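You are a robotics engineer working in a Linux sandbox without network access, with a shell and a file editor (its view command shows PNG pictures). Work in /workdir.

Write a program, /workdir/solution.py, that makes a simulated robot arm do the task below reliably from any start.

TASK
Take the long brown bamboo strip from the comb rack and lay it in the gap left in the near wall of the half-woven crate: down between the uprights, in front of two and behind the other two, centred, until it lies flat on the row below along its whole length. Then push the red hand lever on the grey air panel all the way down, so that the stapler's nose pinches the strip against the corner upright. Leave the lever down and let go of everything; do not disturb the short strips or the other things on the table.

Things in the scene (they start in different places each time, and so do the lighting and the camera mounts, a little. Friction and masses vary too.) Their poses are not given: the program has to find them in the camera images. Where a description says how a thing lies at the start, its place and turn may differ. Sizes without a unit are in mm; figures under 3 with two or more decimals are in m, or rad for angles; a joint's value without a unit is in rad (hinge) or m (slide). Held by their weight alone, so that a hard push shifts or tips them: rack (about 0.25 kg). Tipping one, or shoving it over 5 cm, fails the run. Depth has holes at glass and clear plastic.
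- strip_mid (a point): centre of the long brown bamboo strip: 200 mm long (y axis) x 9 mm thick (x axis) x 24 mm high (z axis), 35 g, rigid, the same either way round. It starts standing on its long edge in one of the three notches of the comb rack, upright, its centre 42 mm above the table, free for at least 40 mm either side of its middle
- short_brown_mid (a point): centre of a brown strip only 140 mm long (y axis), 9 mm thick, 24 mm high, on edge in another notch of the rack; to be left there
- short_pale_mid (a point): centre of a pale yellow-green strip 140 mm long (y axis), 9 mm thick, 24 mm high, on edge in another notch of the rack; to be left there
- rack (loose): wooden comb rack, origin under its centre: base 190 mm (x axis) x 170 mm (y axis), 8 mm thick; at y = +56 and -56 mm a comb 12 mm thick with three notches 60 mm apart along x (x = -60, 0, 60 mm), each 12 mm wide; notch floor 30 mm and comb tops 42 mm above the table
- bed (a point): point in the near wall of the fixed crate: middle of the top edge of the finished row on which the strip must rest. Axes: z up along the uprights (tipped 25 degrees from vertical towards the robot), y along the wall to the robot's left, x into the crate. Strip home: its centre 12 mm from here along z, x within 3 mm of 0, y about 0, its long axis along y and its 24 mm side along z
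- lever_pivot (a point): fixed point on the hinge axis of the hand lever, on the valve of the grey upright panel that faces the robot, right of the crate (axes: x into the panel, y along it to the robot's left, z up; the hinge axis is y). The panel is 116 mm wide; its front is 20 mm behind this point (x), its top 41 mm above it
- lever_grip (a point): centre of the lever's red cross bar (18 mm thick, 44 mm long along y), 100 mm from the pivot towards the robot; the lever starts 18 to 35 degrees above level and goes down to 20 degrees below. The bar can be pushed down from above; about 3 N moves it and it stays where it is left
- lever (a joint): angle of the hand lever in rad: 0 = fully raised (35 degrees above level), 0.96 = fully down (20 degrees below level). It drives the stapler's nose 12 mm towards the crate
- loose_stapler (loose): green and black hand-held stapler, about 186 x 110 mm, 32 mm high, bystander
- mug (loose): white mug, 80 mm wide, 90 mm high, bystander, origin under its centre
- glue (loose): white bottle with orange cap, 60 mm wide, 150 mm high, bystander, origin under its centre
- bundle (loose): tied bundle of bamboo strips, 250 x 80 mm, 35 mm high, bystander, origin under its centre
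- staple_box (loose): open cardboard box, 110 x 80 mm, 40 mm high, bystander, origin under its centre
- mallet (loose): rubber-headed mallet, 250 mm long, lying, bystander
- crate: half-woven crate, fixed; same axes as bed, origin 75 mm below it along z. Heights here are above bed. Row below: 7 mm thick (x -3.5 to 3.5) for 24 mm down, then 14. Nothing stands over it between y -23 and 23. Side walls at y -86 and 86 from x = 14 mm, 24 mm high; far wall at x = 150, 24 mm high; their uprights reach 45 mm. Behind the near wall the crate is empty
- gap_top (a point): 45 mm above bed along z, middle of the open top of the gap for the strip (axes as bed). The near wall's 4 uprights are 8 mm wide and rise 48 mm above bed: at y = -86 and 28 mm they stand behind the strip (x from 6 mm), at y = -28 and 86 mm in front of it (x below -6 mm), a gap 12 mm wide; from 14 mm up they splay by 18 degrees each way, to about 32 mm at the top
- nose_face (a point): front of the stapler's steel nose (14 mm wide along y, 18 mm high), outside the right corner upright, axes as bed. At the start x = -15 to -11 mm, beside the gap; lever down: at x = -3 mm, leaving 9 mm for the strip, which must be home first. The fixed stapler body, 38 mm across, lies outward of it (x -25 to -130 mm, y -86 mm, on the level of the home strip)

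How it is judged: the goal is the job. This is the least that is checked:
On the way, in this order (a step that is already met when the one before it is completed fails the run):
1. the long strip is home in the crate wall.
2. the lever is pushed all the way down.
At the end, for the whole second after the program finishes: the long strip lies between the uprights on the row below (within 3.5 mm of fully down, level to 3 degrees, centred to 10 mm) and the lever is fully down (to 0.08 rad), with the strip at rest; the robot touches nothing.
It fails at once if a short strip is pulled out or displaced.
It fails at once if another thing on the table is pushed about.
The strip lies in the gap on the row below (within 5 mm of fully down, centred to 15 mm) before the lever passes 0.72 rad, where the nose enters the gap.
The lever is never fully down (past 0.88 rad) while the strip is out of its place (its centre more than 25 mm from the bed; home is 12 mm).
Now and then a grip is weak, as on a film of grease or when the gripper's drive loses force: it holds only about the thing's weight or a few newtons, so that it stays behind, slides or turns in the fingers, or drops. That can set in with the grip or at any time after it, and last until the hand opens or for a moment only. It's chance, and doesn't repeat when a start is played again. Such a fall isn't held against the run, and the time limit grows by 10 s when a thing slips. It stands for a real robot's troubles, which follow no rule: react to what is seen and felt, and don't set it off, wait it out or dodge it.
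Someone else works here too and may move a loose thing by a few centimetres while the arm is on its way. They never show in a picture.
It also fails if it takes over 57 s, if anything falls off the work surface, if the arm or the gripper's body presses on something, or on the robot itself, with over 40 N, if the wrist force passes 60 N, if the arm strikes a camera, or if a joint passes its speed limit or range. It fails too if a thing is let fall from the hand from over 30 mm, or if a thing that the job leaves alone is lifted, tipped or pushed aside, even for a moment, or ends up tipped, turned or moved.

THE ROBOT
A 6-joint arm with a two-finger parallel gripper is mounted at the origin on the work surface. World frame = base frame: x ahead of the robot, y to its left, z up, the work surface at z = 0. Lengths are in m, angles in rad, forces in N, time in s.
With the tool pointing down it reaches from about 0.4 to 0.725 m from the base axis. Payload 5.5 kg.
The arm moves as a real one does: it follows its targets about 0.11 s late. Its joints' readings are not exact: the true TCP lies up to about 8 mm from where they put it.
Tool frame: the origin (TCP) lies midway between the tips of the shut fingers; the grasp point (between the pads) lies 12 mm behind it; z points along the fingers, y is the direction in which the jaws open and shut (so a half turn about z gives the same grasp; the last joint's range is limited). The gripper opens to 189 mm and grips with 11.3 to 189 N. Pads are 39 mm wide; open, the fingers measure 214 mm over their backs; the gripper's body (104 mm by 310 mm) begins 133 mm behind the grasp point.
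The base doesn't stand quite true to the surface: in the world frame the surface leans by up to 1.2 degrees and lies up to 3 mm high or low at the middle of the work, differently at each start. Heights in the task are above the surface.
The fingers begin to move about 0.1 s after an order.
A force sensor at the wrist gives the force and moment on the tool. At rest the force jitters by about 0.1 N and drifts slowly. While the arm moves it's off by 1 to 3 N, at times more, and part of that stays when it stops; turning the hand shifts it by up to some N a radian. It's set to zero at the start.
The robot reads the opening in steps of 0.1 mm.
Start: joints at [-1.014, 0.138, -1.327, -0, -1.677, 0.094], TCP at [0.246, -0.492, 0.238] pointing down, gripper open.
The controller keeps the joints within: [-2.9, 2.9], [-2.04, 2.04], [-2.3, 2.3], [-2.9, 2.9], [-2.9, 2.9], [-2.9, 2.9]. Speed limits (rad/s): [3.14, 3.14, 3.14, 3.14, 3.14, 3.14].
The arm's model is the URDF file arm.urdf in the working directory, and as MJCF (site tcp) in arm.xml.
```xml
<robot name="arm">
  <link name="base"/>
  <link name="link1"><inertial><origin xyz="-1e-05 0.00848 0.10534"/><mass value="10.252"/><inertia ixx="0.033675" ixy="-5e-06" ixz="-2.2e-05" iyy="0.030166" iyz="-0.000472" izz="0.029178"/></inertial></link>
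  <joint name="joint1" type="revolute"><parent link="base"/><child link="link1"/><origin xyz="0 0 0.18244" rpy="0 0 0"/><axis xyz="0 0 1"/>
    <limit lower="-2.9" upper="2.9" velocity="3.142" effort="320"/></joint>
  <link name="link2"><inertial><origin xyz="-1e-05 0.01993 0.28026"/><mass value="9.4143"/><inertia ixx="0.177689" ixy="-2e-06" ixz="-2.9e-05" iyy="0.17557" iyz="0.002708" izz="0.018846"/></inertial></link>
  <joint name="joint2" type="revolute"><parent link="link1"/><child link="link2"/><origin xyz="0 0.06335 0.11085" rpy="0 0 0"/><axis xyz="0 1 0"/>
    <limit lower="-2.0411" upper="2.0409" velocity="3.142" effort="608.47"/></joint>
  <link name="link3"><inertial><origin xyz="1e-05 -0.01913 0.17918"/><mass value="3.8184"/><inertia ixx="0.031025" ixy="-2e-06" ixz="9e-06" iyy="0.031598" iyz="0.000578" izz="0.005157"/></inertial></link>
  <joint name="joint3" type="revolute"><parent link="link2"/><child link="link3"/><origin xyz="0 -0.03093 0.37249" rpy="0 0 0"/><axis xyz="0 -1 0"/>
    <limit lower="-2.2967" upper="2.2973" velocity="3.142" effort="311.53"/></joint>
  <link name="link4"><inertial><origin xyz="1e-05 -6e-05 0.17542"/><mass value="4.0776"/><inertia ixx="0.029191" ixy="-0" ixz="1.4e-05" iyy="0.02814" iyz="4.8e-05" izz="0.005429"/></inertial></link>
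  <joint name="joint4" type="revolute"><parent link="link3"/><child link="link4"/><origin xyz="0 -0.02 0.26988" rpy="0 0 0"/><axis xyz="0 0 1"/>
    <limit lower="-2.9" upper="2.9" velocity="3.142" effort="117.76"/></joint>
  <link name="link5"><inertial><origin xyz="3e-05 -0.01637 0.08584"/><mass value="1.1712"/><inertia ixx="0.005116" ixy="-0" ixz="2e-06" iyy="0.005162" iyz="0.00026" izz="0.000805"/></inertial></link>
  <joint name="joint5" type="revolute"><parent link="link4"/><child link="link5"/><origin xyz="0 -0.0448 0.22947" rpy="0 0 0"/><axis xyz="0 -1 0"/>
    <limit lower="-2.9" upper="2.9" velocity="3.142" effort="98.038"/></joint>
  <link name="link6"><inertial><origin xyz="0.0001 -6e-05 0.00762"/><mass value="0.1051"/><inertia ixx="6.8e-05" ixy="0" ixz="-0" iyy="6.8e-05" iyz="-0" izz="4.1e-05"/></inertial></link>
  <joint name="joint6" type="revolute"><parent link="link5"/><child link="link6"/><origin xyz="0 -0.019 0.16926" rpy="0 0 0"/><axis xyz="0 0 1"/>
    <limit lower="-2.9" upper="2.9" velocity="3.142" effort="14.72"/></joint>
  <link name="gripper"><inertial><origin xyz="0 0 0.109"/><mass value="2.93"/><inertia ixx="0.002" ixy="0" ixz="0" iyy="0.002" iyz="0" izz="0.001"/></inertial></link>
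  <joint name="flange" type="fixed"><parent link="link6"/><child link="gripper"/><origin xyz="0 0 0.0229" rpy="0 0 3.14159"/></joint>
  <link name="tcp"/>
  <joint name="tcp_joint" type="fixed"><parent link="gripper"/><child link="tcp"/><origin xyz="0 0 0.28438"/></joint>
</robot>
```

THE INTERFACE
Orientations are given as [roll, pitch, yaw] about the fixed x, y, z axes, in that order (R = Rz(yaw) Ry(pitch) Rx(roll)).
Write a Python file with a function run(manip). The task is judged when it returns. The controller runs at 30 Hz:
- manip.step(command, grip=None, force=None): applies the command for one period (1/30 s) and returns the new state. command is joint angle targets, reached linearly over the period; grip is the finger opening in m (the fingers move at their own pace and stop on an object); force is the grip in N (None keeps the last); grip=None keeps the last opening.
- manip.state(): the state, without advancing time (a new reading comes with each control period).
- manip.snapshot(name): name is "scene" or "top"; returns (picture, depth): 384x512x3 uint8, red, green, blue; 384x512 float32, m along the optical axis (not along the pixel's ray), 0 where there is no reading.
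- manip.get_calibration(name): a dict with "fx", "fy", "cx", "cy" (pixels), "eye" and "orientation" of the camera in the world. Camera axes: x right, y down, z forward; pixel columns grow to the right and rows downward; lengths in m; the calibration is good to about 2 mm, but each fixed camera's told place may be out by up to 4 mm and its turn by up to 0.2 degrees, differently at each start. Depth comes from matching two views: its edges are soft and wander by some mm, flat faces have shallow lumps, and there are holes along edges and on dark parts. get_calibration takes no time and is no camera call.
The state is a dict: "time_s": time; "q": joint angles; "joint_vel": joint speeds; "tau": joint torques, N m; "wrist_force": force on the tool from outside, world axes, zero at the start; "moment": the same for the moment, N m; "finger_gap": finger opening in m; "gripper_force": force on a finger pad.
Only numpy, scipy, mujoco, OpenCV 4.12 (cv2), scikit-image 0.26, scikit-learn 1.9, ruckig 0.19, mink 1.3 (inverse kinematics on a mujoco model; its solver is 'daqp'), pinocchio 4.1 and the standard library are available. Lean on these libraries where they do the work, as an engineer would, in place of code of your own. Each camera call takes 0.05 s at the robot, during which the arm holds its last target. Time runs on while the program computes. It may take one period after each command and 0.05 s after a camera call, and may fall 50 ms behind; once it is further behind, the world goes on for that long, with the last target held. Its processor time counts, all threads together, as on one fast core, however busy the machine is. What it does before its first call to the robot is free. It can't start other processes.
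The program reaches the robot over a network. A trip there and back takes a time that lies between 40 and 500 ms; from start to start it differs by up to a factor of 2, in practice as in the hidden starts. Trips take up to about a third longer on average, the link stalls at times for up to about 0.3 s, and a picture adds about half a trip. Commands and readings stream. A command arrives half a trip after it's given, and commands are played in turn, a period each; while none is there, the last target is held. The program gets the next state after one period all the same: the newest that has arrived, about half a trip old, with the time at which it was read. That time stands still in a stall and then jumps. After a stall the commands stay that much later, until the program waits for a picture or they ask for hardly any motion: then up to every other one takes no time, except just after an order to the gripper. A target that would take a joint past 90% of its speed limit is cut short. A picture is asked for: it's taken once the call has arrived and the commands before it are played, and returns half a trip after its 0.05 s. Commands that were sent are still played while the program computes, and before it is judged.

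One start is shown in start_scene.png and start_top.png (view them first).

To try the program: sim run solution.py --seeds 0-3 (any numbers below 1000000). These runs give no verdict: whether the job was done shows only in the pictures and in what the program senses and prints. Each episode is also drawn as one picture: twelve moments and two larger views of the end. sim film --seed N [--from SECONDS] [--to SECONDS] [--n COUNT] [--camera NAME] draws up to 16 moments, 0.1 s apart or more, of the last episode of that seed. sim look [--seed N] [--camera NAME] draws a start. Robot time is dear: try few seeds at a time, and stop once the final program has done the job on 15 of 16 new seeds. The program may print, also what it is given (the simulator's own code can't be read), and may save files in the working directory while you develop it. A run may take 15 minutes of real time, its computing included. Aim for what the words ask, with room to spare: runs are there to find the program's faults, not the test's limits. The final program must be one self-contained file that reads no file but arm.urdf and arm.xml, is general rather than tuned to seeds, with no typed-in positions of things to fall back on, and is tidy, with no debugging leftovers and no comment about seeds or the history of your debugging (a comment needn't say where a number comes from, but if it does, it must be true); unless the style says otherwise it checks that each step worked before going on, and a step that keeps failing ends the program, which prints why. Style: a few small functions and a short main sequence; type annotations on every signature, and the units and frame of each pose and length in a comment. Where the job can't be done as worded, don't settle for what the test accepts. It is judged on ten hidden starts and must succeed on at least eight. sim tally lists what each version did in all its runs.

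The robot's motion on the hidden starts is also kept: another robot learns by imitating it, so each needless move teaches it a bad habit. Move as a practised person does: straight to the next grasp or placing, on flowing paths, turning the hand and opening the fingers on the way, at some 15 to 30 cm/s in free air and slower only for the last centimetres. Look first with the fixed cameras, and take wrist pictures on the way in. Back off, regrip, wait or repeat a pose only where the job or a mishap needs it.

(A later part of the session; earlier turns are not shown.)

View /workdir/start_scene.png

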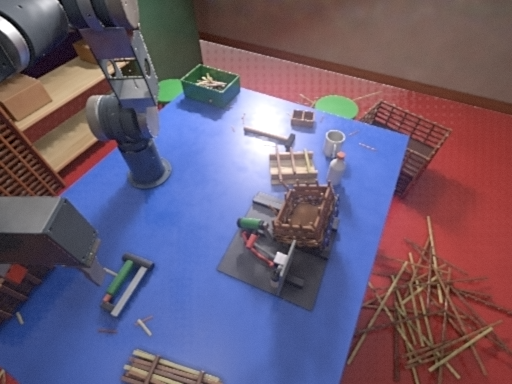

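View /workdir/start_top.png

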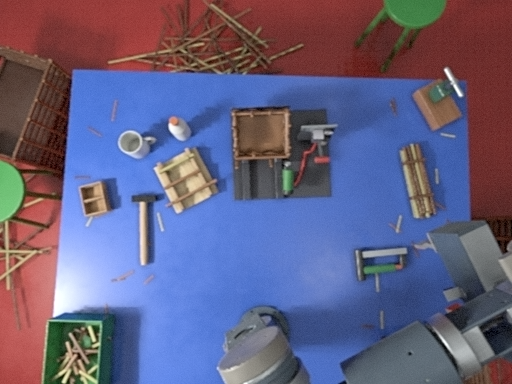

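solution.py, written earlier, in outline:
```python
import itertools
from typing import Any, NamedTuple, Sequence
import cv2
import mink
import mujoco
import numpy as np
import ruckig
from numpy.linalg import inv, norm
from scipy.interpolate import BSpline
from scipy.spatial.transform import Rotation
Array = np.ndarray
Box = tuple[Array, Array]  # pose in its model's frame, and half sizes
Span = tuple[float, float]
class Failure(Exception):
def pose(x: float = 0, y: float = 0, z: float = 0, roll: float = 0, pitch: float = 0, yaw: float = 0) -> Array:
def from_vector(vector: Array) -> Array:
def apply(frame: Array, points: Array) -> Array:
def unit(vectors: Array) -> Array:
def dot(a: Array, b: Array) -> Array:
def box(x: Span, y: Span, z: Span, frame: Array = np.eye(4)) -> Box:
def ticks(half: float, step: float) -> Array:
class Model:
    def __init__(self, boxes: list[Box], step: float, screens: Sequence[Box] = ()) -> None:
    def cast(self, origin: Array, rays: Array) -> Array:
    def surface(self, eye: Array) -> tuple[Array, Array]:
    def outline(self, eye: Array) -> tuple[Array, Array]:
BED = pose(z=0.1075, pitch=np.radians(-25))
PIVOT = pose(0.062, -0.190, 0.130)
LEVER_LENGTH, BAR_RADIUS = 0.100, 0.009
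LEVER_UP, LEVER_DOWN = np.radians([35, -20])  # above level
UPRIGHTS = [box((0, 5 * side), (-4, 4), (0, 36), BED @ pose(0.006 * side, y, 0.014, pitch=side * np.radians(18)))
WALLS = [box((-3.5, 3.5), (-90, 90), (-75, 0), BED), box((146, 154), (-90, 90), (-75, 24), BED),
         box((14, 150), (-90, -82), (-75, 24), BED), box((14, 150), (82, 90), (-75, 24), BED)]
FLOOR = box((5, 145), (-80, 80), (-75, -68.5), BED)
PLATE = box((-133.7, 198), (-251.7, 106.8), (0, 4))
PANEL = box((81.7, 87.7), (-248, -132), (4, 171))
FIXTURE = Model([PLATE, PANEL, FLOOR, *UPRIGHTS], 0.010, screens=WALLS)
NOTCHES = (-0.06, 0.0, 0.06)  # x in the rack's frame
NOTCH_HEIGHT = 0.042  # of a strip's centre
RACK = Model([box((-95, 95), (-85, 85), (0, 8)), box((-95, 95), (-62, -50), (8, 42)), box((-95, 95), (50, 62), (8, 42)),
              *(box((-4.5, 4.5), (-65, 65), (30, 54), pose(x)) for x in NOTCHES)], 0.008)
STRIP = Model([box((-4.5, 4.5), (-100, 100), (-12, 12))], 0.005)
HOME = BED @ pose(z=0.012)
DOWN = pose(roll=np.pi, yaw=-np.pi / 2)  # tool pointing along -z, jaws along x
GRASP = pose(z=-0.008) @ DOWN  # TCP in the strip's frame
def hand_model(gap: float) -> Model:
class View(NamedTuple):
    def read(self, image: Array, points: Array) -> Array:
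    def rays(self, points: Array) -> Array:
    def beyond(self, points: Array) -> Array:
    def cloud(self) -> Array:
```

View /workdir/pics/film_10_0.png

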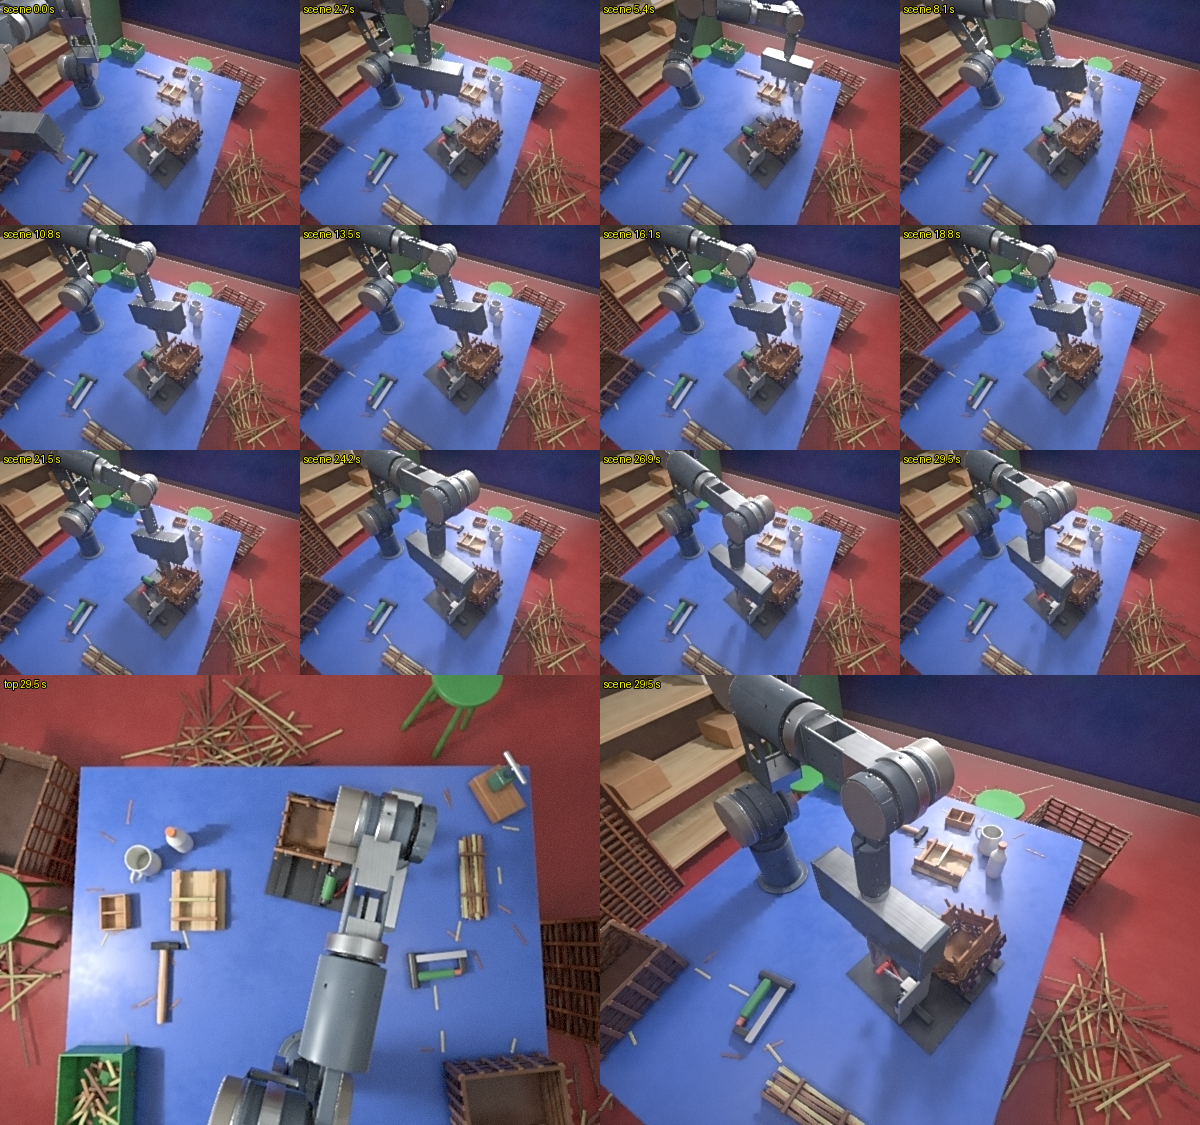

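```bash
cd /workdir; cat > dev.py <<'E'
import pickle,sys,glob,os
from solution import *
import solution as S
np.set_printoptions(precision=2,suppress=True,linewidth=190)
def vec(T): return np.r_[T[:3,3]*1e3,Rotation.from_matrix(T[:3,:3]).as_euler('xyz',degrees=True)].round(2)
CF=mink.Configuration(mujoco.MjModel.from_xml_path('arm.xml'))
def fk(q): CF.update(np.array(q));return CF.get_transform_frame_to_world('tcp','site').as_matrix()
class Fake:
    def __init__(s,r,cal):s.r=r;s.cal=cal
    def snapshot(s,n):return s.r
    def get_calibration(s,n):return s.cal[n]
def loadrun(f):
    L=pickle.load(open(f,'rb'));raw=[look(Fake(s[1],L['cal']),s[0]) for s in L['shots']]
    b=find_bench(raw[:2]);bn=dict(top=b[0],scene=b[1])
    L['raw']=raw;L['b']=b;L['views']=[v._replace(pose=inv(bn[s[0]])@v.pose) for v,s in zip(raw,L['shots'])];return L
def draw(rgb,v,items,ctr,w=100,s=8):
    def px(P):
        p=apply(inv(v.pose),P);return p[...,:2]/p[...,2:]*v.lens[:2]+v.lens[2:]
    o=np.round(px(np.array(ctr))-w/2)
    im=cv2.resize(cv2.getRectSubPix(rgb,(w,w),tuple(o+(w-1)/2))[...,::-1],None,fx=s,fy=s,interpolation=cv2.INTER_CUBIC)
    for m,T in items:
        for a in (px(apply(T,m.outline(apply(inv(T),v.pose[:3,3]))[0]))-o+.5)*s-.5: cv2.circle(im,tuple(np.round(a).astype(int)),1,(0,255,255),-1)
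    return im
E
cat > t6.py <<'E'
from dev import *
L=loadrun('data/probe_3769767.pkl')
for i,(q,g,f,st) in enumerate(L['steps']):
    t=st['time_s']
    if 4.3<t<6.9 or 20.9<t<22.4 or (8.3<t<10.5 and i%2):
        B=inv(HOME)@L['base'] if t>8 else L['base']
        print(i,round(t,2),vec(B@fk(q)@inv(GRASP))[:3],vec(B@fk(st['q'])@inv(GRASP))[:3],B[:3,:3]@st['wrist_force'],g,round(st['finger_gap'],4),round(st['gripper_force'],1))
print([(s[0],s[2]['time_s'],s[3]) for s in L['shots']])
T=L['base']@fk(L['shots'][4][2]['q']);it=[(hand_model(.009),T),(STRIP,T@inv(GRASP)),(Model(UPRIGHTS+WALLS,.01),np.eye(4))]
ims=[draw(L['shots'][k][1][0],L['views'][k],it,T[:3,3]+[0,0,.05*(k-3)],140,7) for k in(3,4)]+[draw(L['shots'][k][1][0],L['views'][k],[(STRIP,HOME)],HOME[:3,3],98,10) for k in(5,6)]
cv2.imwrite('pics/a.png',np.vstack([np.hstack(ims[:2]),np.hstack(ims[2:])]))
E
python3 t6.py
```

View /workdir/pics/a.png

```text
111 4.32 [-132.77  331.47  101.39] [-133.63  326.65  114.64] [ 1.57  1.01 -2.42] 0.04 0.04 0.0
112 4.36 [-132.77  331.47  101.37] [-132.4   329.32  111.61] [ 1.64  0.66 -2.75] 0.04 0.04 0.0
113 4.39 [-132.77  331.47  101.37] [-131.46  330.98  109.96] [ 1.06  1.33 -1.58] 0.04 0.04 0.0
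114 4.42 [-132.77  331.47  101.37] [-130.9   331.91  109.02] [1.75 1.57 0.38] 0.04 0.04 0.0
115 4.46 [-132.77  331.47  101.37] [-130.49  332.65  107.5 ] [ 2.81  1.06 -0.75] 0.04 0.04 0.0
116 4.49 [-132.77  331.47  101.37] [-130.53  332.77  106.42] [ 1.91  0.63 -0.71] 0.04 0.04 0.0
117 4.79 [-132.78  331.46  101.35] [-132.07  331.74  102.41] [ 1.51 -0.47 -0.22] 0.04 0.04 0.0
118 4.83 [-132.88  331.41  101.22] [-132.16  331.67  102.24] [ 1.59 -0.26 -0.35] 0.04 0.04 0.0
119 4.86 [-133.12  331.27  100.88] [-132.24  331.61  102.08] [ 1.77 -0.48 -0.27] 0.04 0.04 0.0
120 4.9 [-133.6   331.01  100.19] [-132.33  331.54  101.92] [ 1.78 -0.29 -0.  ] 0.04 0.04 0.0
121 4.92 [-134.35  330.59   99.05] [-132.37  331.51  101.84] [ 1.68 -0.19  0.  ] 0.04 0.04 0.0
122 4.97 [-135.29  330.06   97.46] [-132.46  331.46  101.69] [ 2.19 -0.61  0.54] 0.04 0.04 0.0
123 4.99 [-136.33  329.49   95.51] [-132.61  331.46  101.52] [ 2.38 -0.24  0.68] 0.04 0.04 0.0
124 5.03 [-137.34  328.92   93.28] [-132.94  331.44  101.07] [ 2.36 -0.24  0.79] 0.04 0.04 0.0
125 5.05 [-138.25  328.41   90.89] [-133.35  331.39  100.47] [ 2.39 -0.49  1.23] 0.04 0.04 0.0
126 5.09 [-139.03  327.97   88.42] [-134.41  331.19   98.87] [ 1.89 -0.22  0.56] 0.04 0.04 0.0
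127 5.13 [-139.68  327.6    85.87] [-135.96  330.87   96.43] [ 0.88 -1.   -0.34] 0.04 0.04 0.0
128 5.16 [-140.21  327.29   83.27] [-137.04  330.64   94.65] [ 0.69 -1.51 -0.92] 0.04 0.04 0.0
129 5.2 [-140.64  327.04   80.64] [-138.95  330.23   91.46] [ 2.05 -1.51 -1.24] 0.04 0.04 0.0
130 5.23 [-140.98  326.85   77.97] [-140.29  329.91   89.02] [ 1.25 -0.62 -0.53] 0.04 0.04 0.0
131 5.24 [-141.23  326.7    75.29] [-140.54  329.79   88.44] [ 1.24 -0.72 -0.06] 0.04 0.04 0.0
132 5.28 [-141.42  326.58   72.59] [-141.2   329.23   86.19] [ 1.24 -1.08 -0.44] 0.04 0.04 0.0
133 5.33 [-141.55  326.49   69.89] [-141.7   328.41   82.88] [ 1.11 -0.35 -0.89] 0.04 0.04 0.0
134 5.36 [-141.64  326.43   67.19] [-141.93  327.98   80.63] [ 1.26 -0.15  0.62] 0.04 0.04 0.0
135 5.4 [-141.69  326.39   64.48] [-142.14  327.57   77.75] [ 0.56  0.29 -1.63] 0.04 0.04 0.0
136 5.43 [-141.72  326.36   61.78] [-142.23  327.34   75.52] [ 1.27 -0.42 -0.49] 0.04 0.04 0.0
137 5.46 [-141.73  326.34   59.07] [-142.24  327.22   73.92] [ 0.74 -0.71  0.08] 0.04 0.04 0.0
138 5.48 [-141.72  326.33   56.42] [-142.2   327.16   72.37] [ 1.21 -1.11 -0.23] 0.04 0.04 0.0
139 5.51 [-141.71  326.33   53.99] [-142.12  327.14   70.87] [ 1.2  -1.18  0.2 ] 0.04 0.04 0.0
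140 5.57 [-141.69  326.33   51.92] [-141.81  327.24   67.53] [ 0.89 -1.19  0.9 ] 0.04 0.04 0.0
141 5.59 [-141.68  326.33   50.37] [-141.65  327.32   66.03] [0.49 0.17 1.1 ] 0.04 0.04 0.0
142 5.62 [-141.67  326.33   49.41] [-141.52  327.35   64.42] [0.97 0.27 0.88] 0.04 0.04 0.0
143 5.66 [-141.66  326.33   48.92] [-141.43  327.3    61.46] [1.9  0.25 0.85] 0.04 0.04 0.0
144 5.69 [-141.66  326.33   48.74] [-141.41  327.2    58.94] [1.91 0.   1.17] 0.04 0.04 0.0
145 5.73 [-141.66  326.33   48.71] [-141.47  327.05   55.87] [ 2.65 -0.53  0.49] 0.04 0.04 0.0
146 5.77 [-141.66  326.33   48.71] [-141.54  326.9    53.74] [ 2.25 -0.61 -1.04] 0 0.04 0.0
147 5.78 [-141.66  326.33   48.71] [-141.56  326.86   53.28] [ 1.79 -0.91 -1.09] 0 0.04 0.0
148 5.83 [-141.66  326.33   48.71] [-141.66  326.66   51.11] [ 1.82 -0.67 -1.11] 0 0.04 0.0
149 5.87 [-141.66  326.33   48.71] [-141.7   326.55   50.09] [ 1.88 -0.6  -0.77] 0 0.04 0.0
150 5.88 [-141.66  326.33   48.71] [-141.69  326.53   49.84] [ 1.81 -0.6  -0.21] 0 0.04 0.0
151 5.92 [-141.66  326.33   48.71] [-141.67  326.49   49.45] [ 1.93 -0.23  0.08] 0 0.04 0.0
152 5.96 [-141.66  326.33   48.71] [-141.64  326.49   49.31] [ 1.92 -0.11 -0.1 ] 0 0.0378 0.0
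153 6.0 [-141.66  326.33   48.71] [-141.61  326.48   49.19] [2.13 0.06 0.37] 0 0.0298 0.0
154 6.02 [-141.66  326.33   48.71] [-141.61  326.48   49.15] [1.74 0.01 0.22] 0 0.0258 0.0
155 6.07 [-141.66  326.33   48.71] [-141.63  326.45   49.05] [1.81 0.07 0.24] 0 0.0123 0.0
156 6.09 [-141.66  326.33   48.71] [-141.63  326.43   49.01] [ 0.75 -0.49  3.38] 0 0.0089 28.5
157 6.13 [-141.66  326.33   48.71] [-141.62  326.44   49.02] [ 1.18 -0.29  3.1 ] 0 0.0089 25.0
158 6.17 [-141.66  326.33   48.74] [-141.62  326.44   49.02] [ 1.04 -0.2   3.87] 0 0.0089 25.0
159 6.19 [-141.66  326.33   48.91] [-141.62  326.43   49.01] [ 1.15 -0.21  4.22] 0 0.0089 25.0
160 6.22 [-141.67  326.33   49.39] [-141.62  326.43   49.01] [ 1.08 -0.24  4.93] 0 0.0089 25.0
161 6.25 [-141.68  326.33   50.31] [-141.62  326.43   49.  ] [ 1.03 -0.14  5.66] 0 0.0089 25.0
162 6.29 [-141.69  326.33   51.84] [-141.62  326.44   49.  ] [ 1.06 -0.31  5.87] 0 0.0089 25.0
163 6.33 [-141.71  326.32   54.1 ] [-141.62  326.44   49.01] [ 1.14 -0.19  5.85] 0 0.0089 25.0
164 6.37 [-141.74  326.32   57.15] [-141.62  326.43   49.  ] [ 1.03 -0.21  5.95] 0 0.0089 25.0
165 6.39 [-141.77  326.3    60.98] [-141.62  326.44   49.  ] [ 1.12 -0.28  5.93] 0 0.0089 25.0
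166 6.42 [-141.8   326.26   65.6 ] [-141.62  326.44   49.  ] [ 1.08 -0.09  5.8 ] 0 0.0089 25.0
167 6.46 [-141.82  326.17   71.  ] [-141.62  326.43   49.01] [1.95 0.71 5.4 ] 0 0.0089 25.0
168 6.49 [-141.83  326.     77.18] [-141.97  326.02   49.01] [5.08 3.37 3.22] 0 0.0089 25.0
169 6.53 [-141.82  325.69   84.14] [-142.89  324.94   49.2 ] [ 2.45  0.17 -3.49] 0 0.0089 25.0
170 6.57 [-141.75  325.16   91.87] [-144.25  323.36   51.12] [ 0.33 -2.35 -5.99] 0 0.0089 25.0
171 6.59 [-141.6   324.32  100.32] [-144.71  322.81   53.58] [ 0.82 -2.   -6.18] 0 0.0089 25.0
172 6.63 [-141.33  323.02  109.31] [-144.84  322.72   59.61] [ 0.93 -0.82 -4.21] 0 0.0089 25.0
173 6.67 [-140.91  321.15  118.65] [-144.61  323.02   65.82] [ 3.63 -0.17 -2.86] 0 0.0089 25.0
174 6.7 [-140.31  318.56  128.11] [-144.36  323.37   72.77] [ 4.25  0.7  -0.45] 0 0.0089 25.0
175 6.73 [-139.49  315.19  137.44] [-144.06  323.37   80.22] [ 1.71 -0.63 -1.35] 0 0.0089 25.0
176 6.76 [-138.45  311.    146.4 ] [-143.9   323.14   86.13] [ 1.92 -0.16 -1.3 ] 0 0.0089 25.0
177 6.8 [-137.18  305.98  154.85] [-143.83  322.43   96.6 ] [ 1.69 -0.23 -2.39] 0 0.0089 25.0
178 6.81 [-135.7   300.19  162.71] [-143.83  322.22   98.78] [ 2.97 -0.54 -1.97] 0 0.0089 25.0
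179 6.85 [-134.03  293.7   169.9 ] [-143.8   320.8   109.99] [3.17 1.81 0.85] 0 0.0089 25.0
223 8.32 [ 3.76 -0.45 71.73] [ 4.92  3.73 81.29] [ 3.32 -3.36 -0.61] 0 0.0089 25.0
225 8.39 [ 3.76 -0.45 71.73] [ 5.44  2.41 77.41] [ 2.87 -1.31 -0.86] 0 0.0089 25.0
227 8.89 [ 3.71 -0.44 71.52] [ 3.92 -0.32 72.  ] [ 2.22 -0.76 -0.42] 0 0.0089 25.0
229 8.96 [ 3.4  -0.41 70.12] [ 3.86 -0.39 71.9 ] [ 2.35 -0.8  -0.43] 0 0.0089 25.0
231 9.03 [ 2.64 -0.32 66.6 ] [ 3.83 -0.44 71.77] [ 2.46 -0.92  0.34] 0 0.0089 25.0
233 9.07 [ 1.65 -0.2  61.65] [ 3.81 -0.47 71.5 ] [ 2.31 -1.04  0.43] 0 0.0089 25.0
235 9.16 [ 0.75 -0.09 56.47] [ 3.66 -0.63 69.56] [ 2.8  -0.38  0.94] 0 0.0089 25.0
237 9.22 [ 0.19 -0.02 52.28] [ 3.25 -0.94 66.09] [ 1.61 -0.96 -0.19] 0 0.0089 25.0
239 9.29 [ 0.02 -0.   50.02] [ 2.6  -1.35 61.41] [ 2.56 -0.81 -1.16] 0 0.0089 25.0
241 9.37 [-0. -0. 49.] [ 1.83 -1.78 55.99] [ 2.19 -0.64 -1.4 ] 0 0.0089 25.0
243 9.43 [-0.  -0.  48.2] [ 1.12 -1.66 52.28] [ 2.34 -0.3  -0.84] 0 0.0089 25.0
245 9.45 [-0.   -0.   47.41] [ 0.94 -1.54 51.59] [ 2.38 -0.54 -1.07] 0 0.0089 25.0
247 9.57 [-0.   -0.   46.61] [ 0.41 -0.89 48.93] [ 2.54 -0.86 -0.95] 0 0.0089 25.0
249 9.61 [-0.   -0.   45.82] [ 0.37 -0.71 48.53] [ 2.96 -0.82 -0.33] 0 0.0089 25.0
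251 9.68 [-0.   -0.   45.02] [ 0.36 -0.47 47.94] [ 2.62 -0.98 -0.24] 0 0.0089 25.0
253 9.76 [-0.   -0.   44.23] [ 0.31 -0.29 47.14] [ 2.56 -0.87 -0.46] 0 0.0089 25.0
255 9.83 [-0.   -0.   43.43] [ 0.23 -0.19 46.25] [ 2.46 -0.66 -0.32] 0 0.0089 25.0
257 9.88 [-0.   -0.   42.64] [ 0.18 -0.14 45.63] [ 2.17 -1.01 -0.47] 0 0.0089 25.0
259 9.96 [-0.   -0.   41.84] [ 0.13 -0.1  44.72] [ 1.96 -0.93 -0.42] 0 0.0089 25.0
261 10.03 [-0.   -0.   41.05] [ 0.08 -0.07 43.9 ] [ 1.62 -0.23 -0.88] 0 0.0089 25.0
263 10.09 [-0.   -0.   40.25] [ 0.06 -0.05 43.1 ] [ 2.45 -0.51 -0.37] 0 0.0089 25.0
265 10.15 [-0.   -0.   39.46] [ 0.04 -0.04 42.39] [ 2.21 -0.03 -0.67] 0 0.0089 25.0
267 10.22 [-0.   -0.   38.66] [ 0.01 -0.01 41.59] [ 1.85 -0.65 -0.33] 0 0.0089 25.0
269 10.3 [-0.   -0.   37.86] [-0.01  0.02 40.59] [ 2.58 -0.97 -0.16] 0 0.0089 25.0
271 10.37 [-0.   -0.   37.07] [-0.03  0.04 39.78] [ 2.27 -1.13 -0.62] 0 0.0089 25.0
273 10.42 [-0.   -0.   36.27] [-0.04  0.07 39.18] [ 2.29 -0.5  -0.12] 0 0.0089 25.0
275 10.47 [-0.   -0.   35.48] [-0.06  0.08 38.48] [ 2.6  -0.49 -0.45] 0 0.0089 25.0
588 20.91 [3.01 2.12 5.  ] [1.56 1.65 2.41] [-14.53  -3.15  34.46] 0 0.009 25.1
589 20.95 [3.01 2.12 4.97] [1.56 1.65 2.41] [-14.47  -3.09  34.56] 0 0.009 25.1
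590 21.0 [3.01 2.12 4.79] [1.64 1.67 2.44] [-13.29  -4.12  23.27] 0 0.009 25.0
591 21.02 [3.01 2.12 4.34] [1.64 1.67 2.45] [-13.11  -3.73  22.29] 0 0.009 25.1
592 21.06 [3.01 2.12 3.74] [1.62 1.65 2.45] [-10.65  -2.47  20.04] 0 0.009 25.0
593 21.09 [3.01 2.12 3.14] [1.62 1.66 2.45] [-10.59  -2.4   19.95] 0 0.009 25.0
594 21.12 [3.01 2.12 2.69] [1.63 1.66 2.45] [-10.88  -2.24  19.89] 0 0.009 25.0
595 21.17 [3.01 2.12 2.51] [1.63 1.66 2.45] [-10.73  -2.34  20.  ] 0 0.009 25.0
596 21.2 [3.01 2.12 2.48] [1.62 1.66 2.45] [-10.71  -2.28  20.  ] 0 0.009 25.0
597 21.23 [3.01 2.12 2.48] [1.63 1.66 2.45] [-10.55  -2.47  19.78] 0.022 0.009 25.0
598 21.26 [3.01 2.12 2.48] [1.63 1.66 2.45] [-10.67  -2.44  19.95] 0.022 0.009 25.0
599 21.29 [3.01 2.12 2.48] [1.63 1.66 2.45] [-10.6   -2.29  19.84] 0.022 0.009 25.0
600 21.32 [3.01 2.12 2.48] [1.62 1.66 2.45] [-10.62  -2.45  19.74] 0.022 0.009 25.0
601 21.37 [3.01 2.12 2.48] [1.62 1.66 2.44] [-10.71  -2.32  19.95] 0.022 0.009 25.0
602 21.39 [3.01 2.12 2.48] [1.63 1.66 2.45] [-10.67  -2.43  20.05] 0.022 0.009 25.0
603 21.43 [3.01 2.12 2.48] [2.23 1.96 2.45] [ 0.97 -0.74  0.86] 0.022 0.0124 0.0
604 21.46 [3.01 2.12 2.48] [2.75 2.26 2.43] [ 1.8  -0.17 -0.54] 0.022 0.0162 0.0
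605 21.5 [3.01 2.12 2.48] [3.11 2.45 2.43] [ 2.31 -0.26 -0.6 ] 0.022 0.0196 0.0
606 21.52 [3.01 2.12 2.48] [3.14 2.45 2.44] [ 2.46 -0.33  0.17] 0.022 0.0205 0.0
607 21.54 [3.01 2.12 2.51] [3.13 2.44 2.43] [ 2.21 -0.5  -0.15] 0.022 0.0211 0.0
608 21.57 [3.01 2.12 2.68] [3.14 2.44 2.43] [ 2.63 -0.34 -0.05] 0.022 0.0215 0.0
609 21.62 [3.01 2.12 3.16] [3.14 2.42 2.43] [ 2.46 -0.48 -0.13] 0.022 0.0219 0.0
610 21.66 [3.01 2.12 4.08] [3.14 2.42 2.43] [ 2.29 -0.41 -0.35] 0.022 0.0219 0.0
611 21.68 [3.01 2.12 5.61] [3.14 2.42 2.43] [ 2.16 -0.4  -0.47] 0.022 0.0219 0.0
612 21.73 [3.01 2.12 7.87] [3.14 2.42 2.43] [ 2.42 -0.48 -0.18] 0.022 0.022 0.0
613 21.77 [ 3.01  2.12 10.92] [3.13 2.42 2.43] [ 2.46 -0.23 -0.21] 0.022 0.022 0.0
614 21.79 [ 3.01  2.12 14.71] [3.13 2.41 2.43] [ 2.32 -0.31 -0.29] 0.022 0.022 0.0
615 21.82 [ 3.01  2.12 19.1 ] [3.14 2.42 2.43] [ 2.41 -0.47 -0.38] 0.022 0.022 0.0
616 21.86 [ 3.01  2.12 23.96] [3.29 2.37 2.8 ] [ 3.16  0.28 -2.48] 0.022 0.022 0.0
617 21.88 [ 3.01  2.12 29.12] [3.37 2.07 3.68] [ 3.01  0.19 -2.39] 0.022 0.022 0.0
618 21.93 [ 3.01  2.12 34.44] [3.33 1.17 6.25] [ 3.55 -0.25 -1.1 ] 0.022 0.022 0.0
619 21.95 [ 3.01  2.12 39.77] [3.28 0.69 8.45] [ 2.63 -0.29 -2.01] 0.022 0.022 0.0
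620 21.98 [ 3.01  2.12 44.95] [ 3.29  0.33 11.09] [ 1.99 -1.33 -1.26] 0.022 0.022 0.0
621 22.02 [ 3.01  2.12 50.  ] [ 3.47 -0.06 16.37] [ 2.22 -0.24 -1.92] 0.022 0.022 0.0
622 22.05 [ 2.84  1.51 54.94] [ 3.73 -0.22 21.23] [ 2.37 -1.1  -0.92] 0 0.022 0.0
623 22.08 [ 2.8 -0.  59.8] [ 4.04 -0.31 26.42] [ 3.72 -1.52 -0.18] 0 0.022 0.0
624 22.12 [ 2.91 -2.41 64.54] [ 4.39 -0.38 31.75] [ 3.4  -1.1  -0.56] 0 0.022 0.0
625 22.15 [ 3.17 -5.72 69.14] [ 4.7  -0.46 37.08] [ 2.25 -0.37 -0.99] 0 0.022 0.0
626 22.15 [ 3.57 -9.96 73.61] [ 4.7  -0.46 37.08] [ 2.25 -0.37 -0.99] 0 0.022 0.0
627 22.15 [  4.12 -15.14  77.94] [ 4.7  -0.46 37.08] [ 2.25 -0.37 -0.99] 0 0.022 0.0
628 22.15 [  4.8  -21.26  82.11] [ 4.7  -0.46 37.08] [ 2.25 -0.37 -0.99] 0 0.022 0.0
629 22.15 [  5.61 -28.21  86.04] [ 4.7  -0.46 37.08] [ 2.25 -0.37 -0.99] 0 0.022 0.0
630 22.15 [  6.52 -35.83  89.67] [ 4.7  -0.46 37.08] [ 2.25 -0.37 -0.99] 0 0.022 0.0
631 22.36 [  7.5  -43.96  92.97] [ 5.39 -2.86 63.38] [ 2.51 -0.1   2.76] 0 0.0035 0.0
[('top', 0.1333, 0), ('scene', 0.3667, 0), ('scene', 4.6917, 117), ('top', 8.5833, 226), ('scene', 8.7583, 226), ('top', 23.575, 658), ('scene', 27.9833, 782), ('top', 28.1833, 782)]
```

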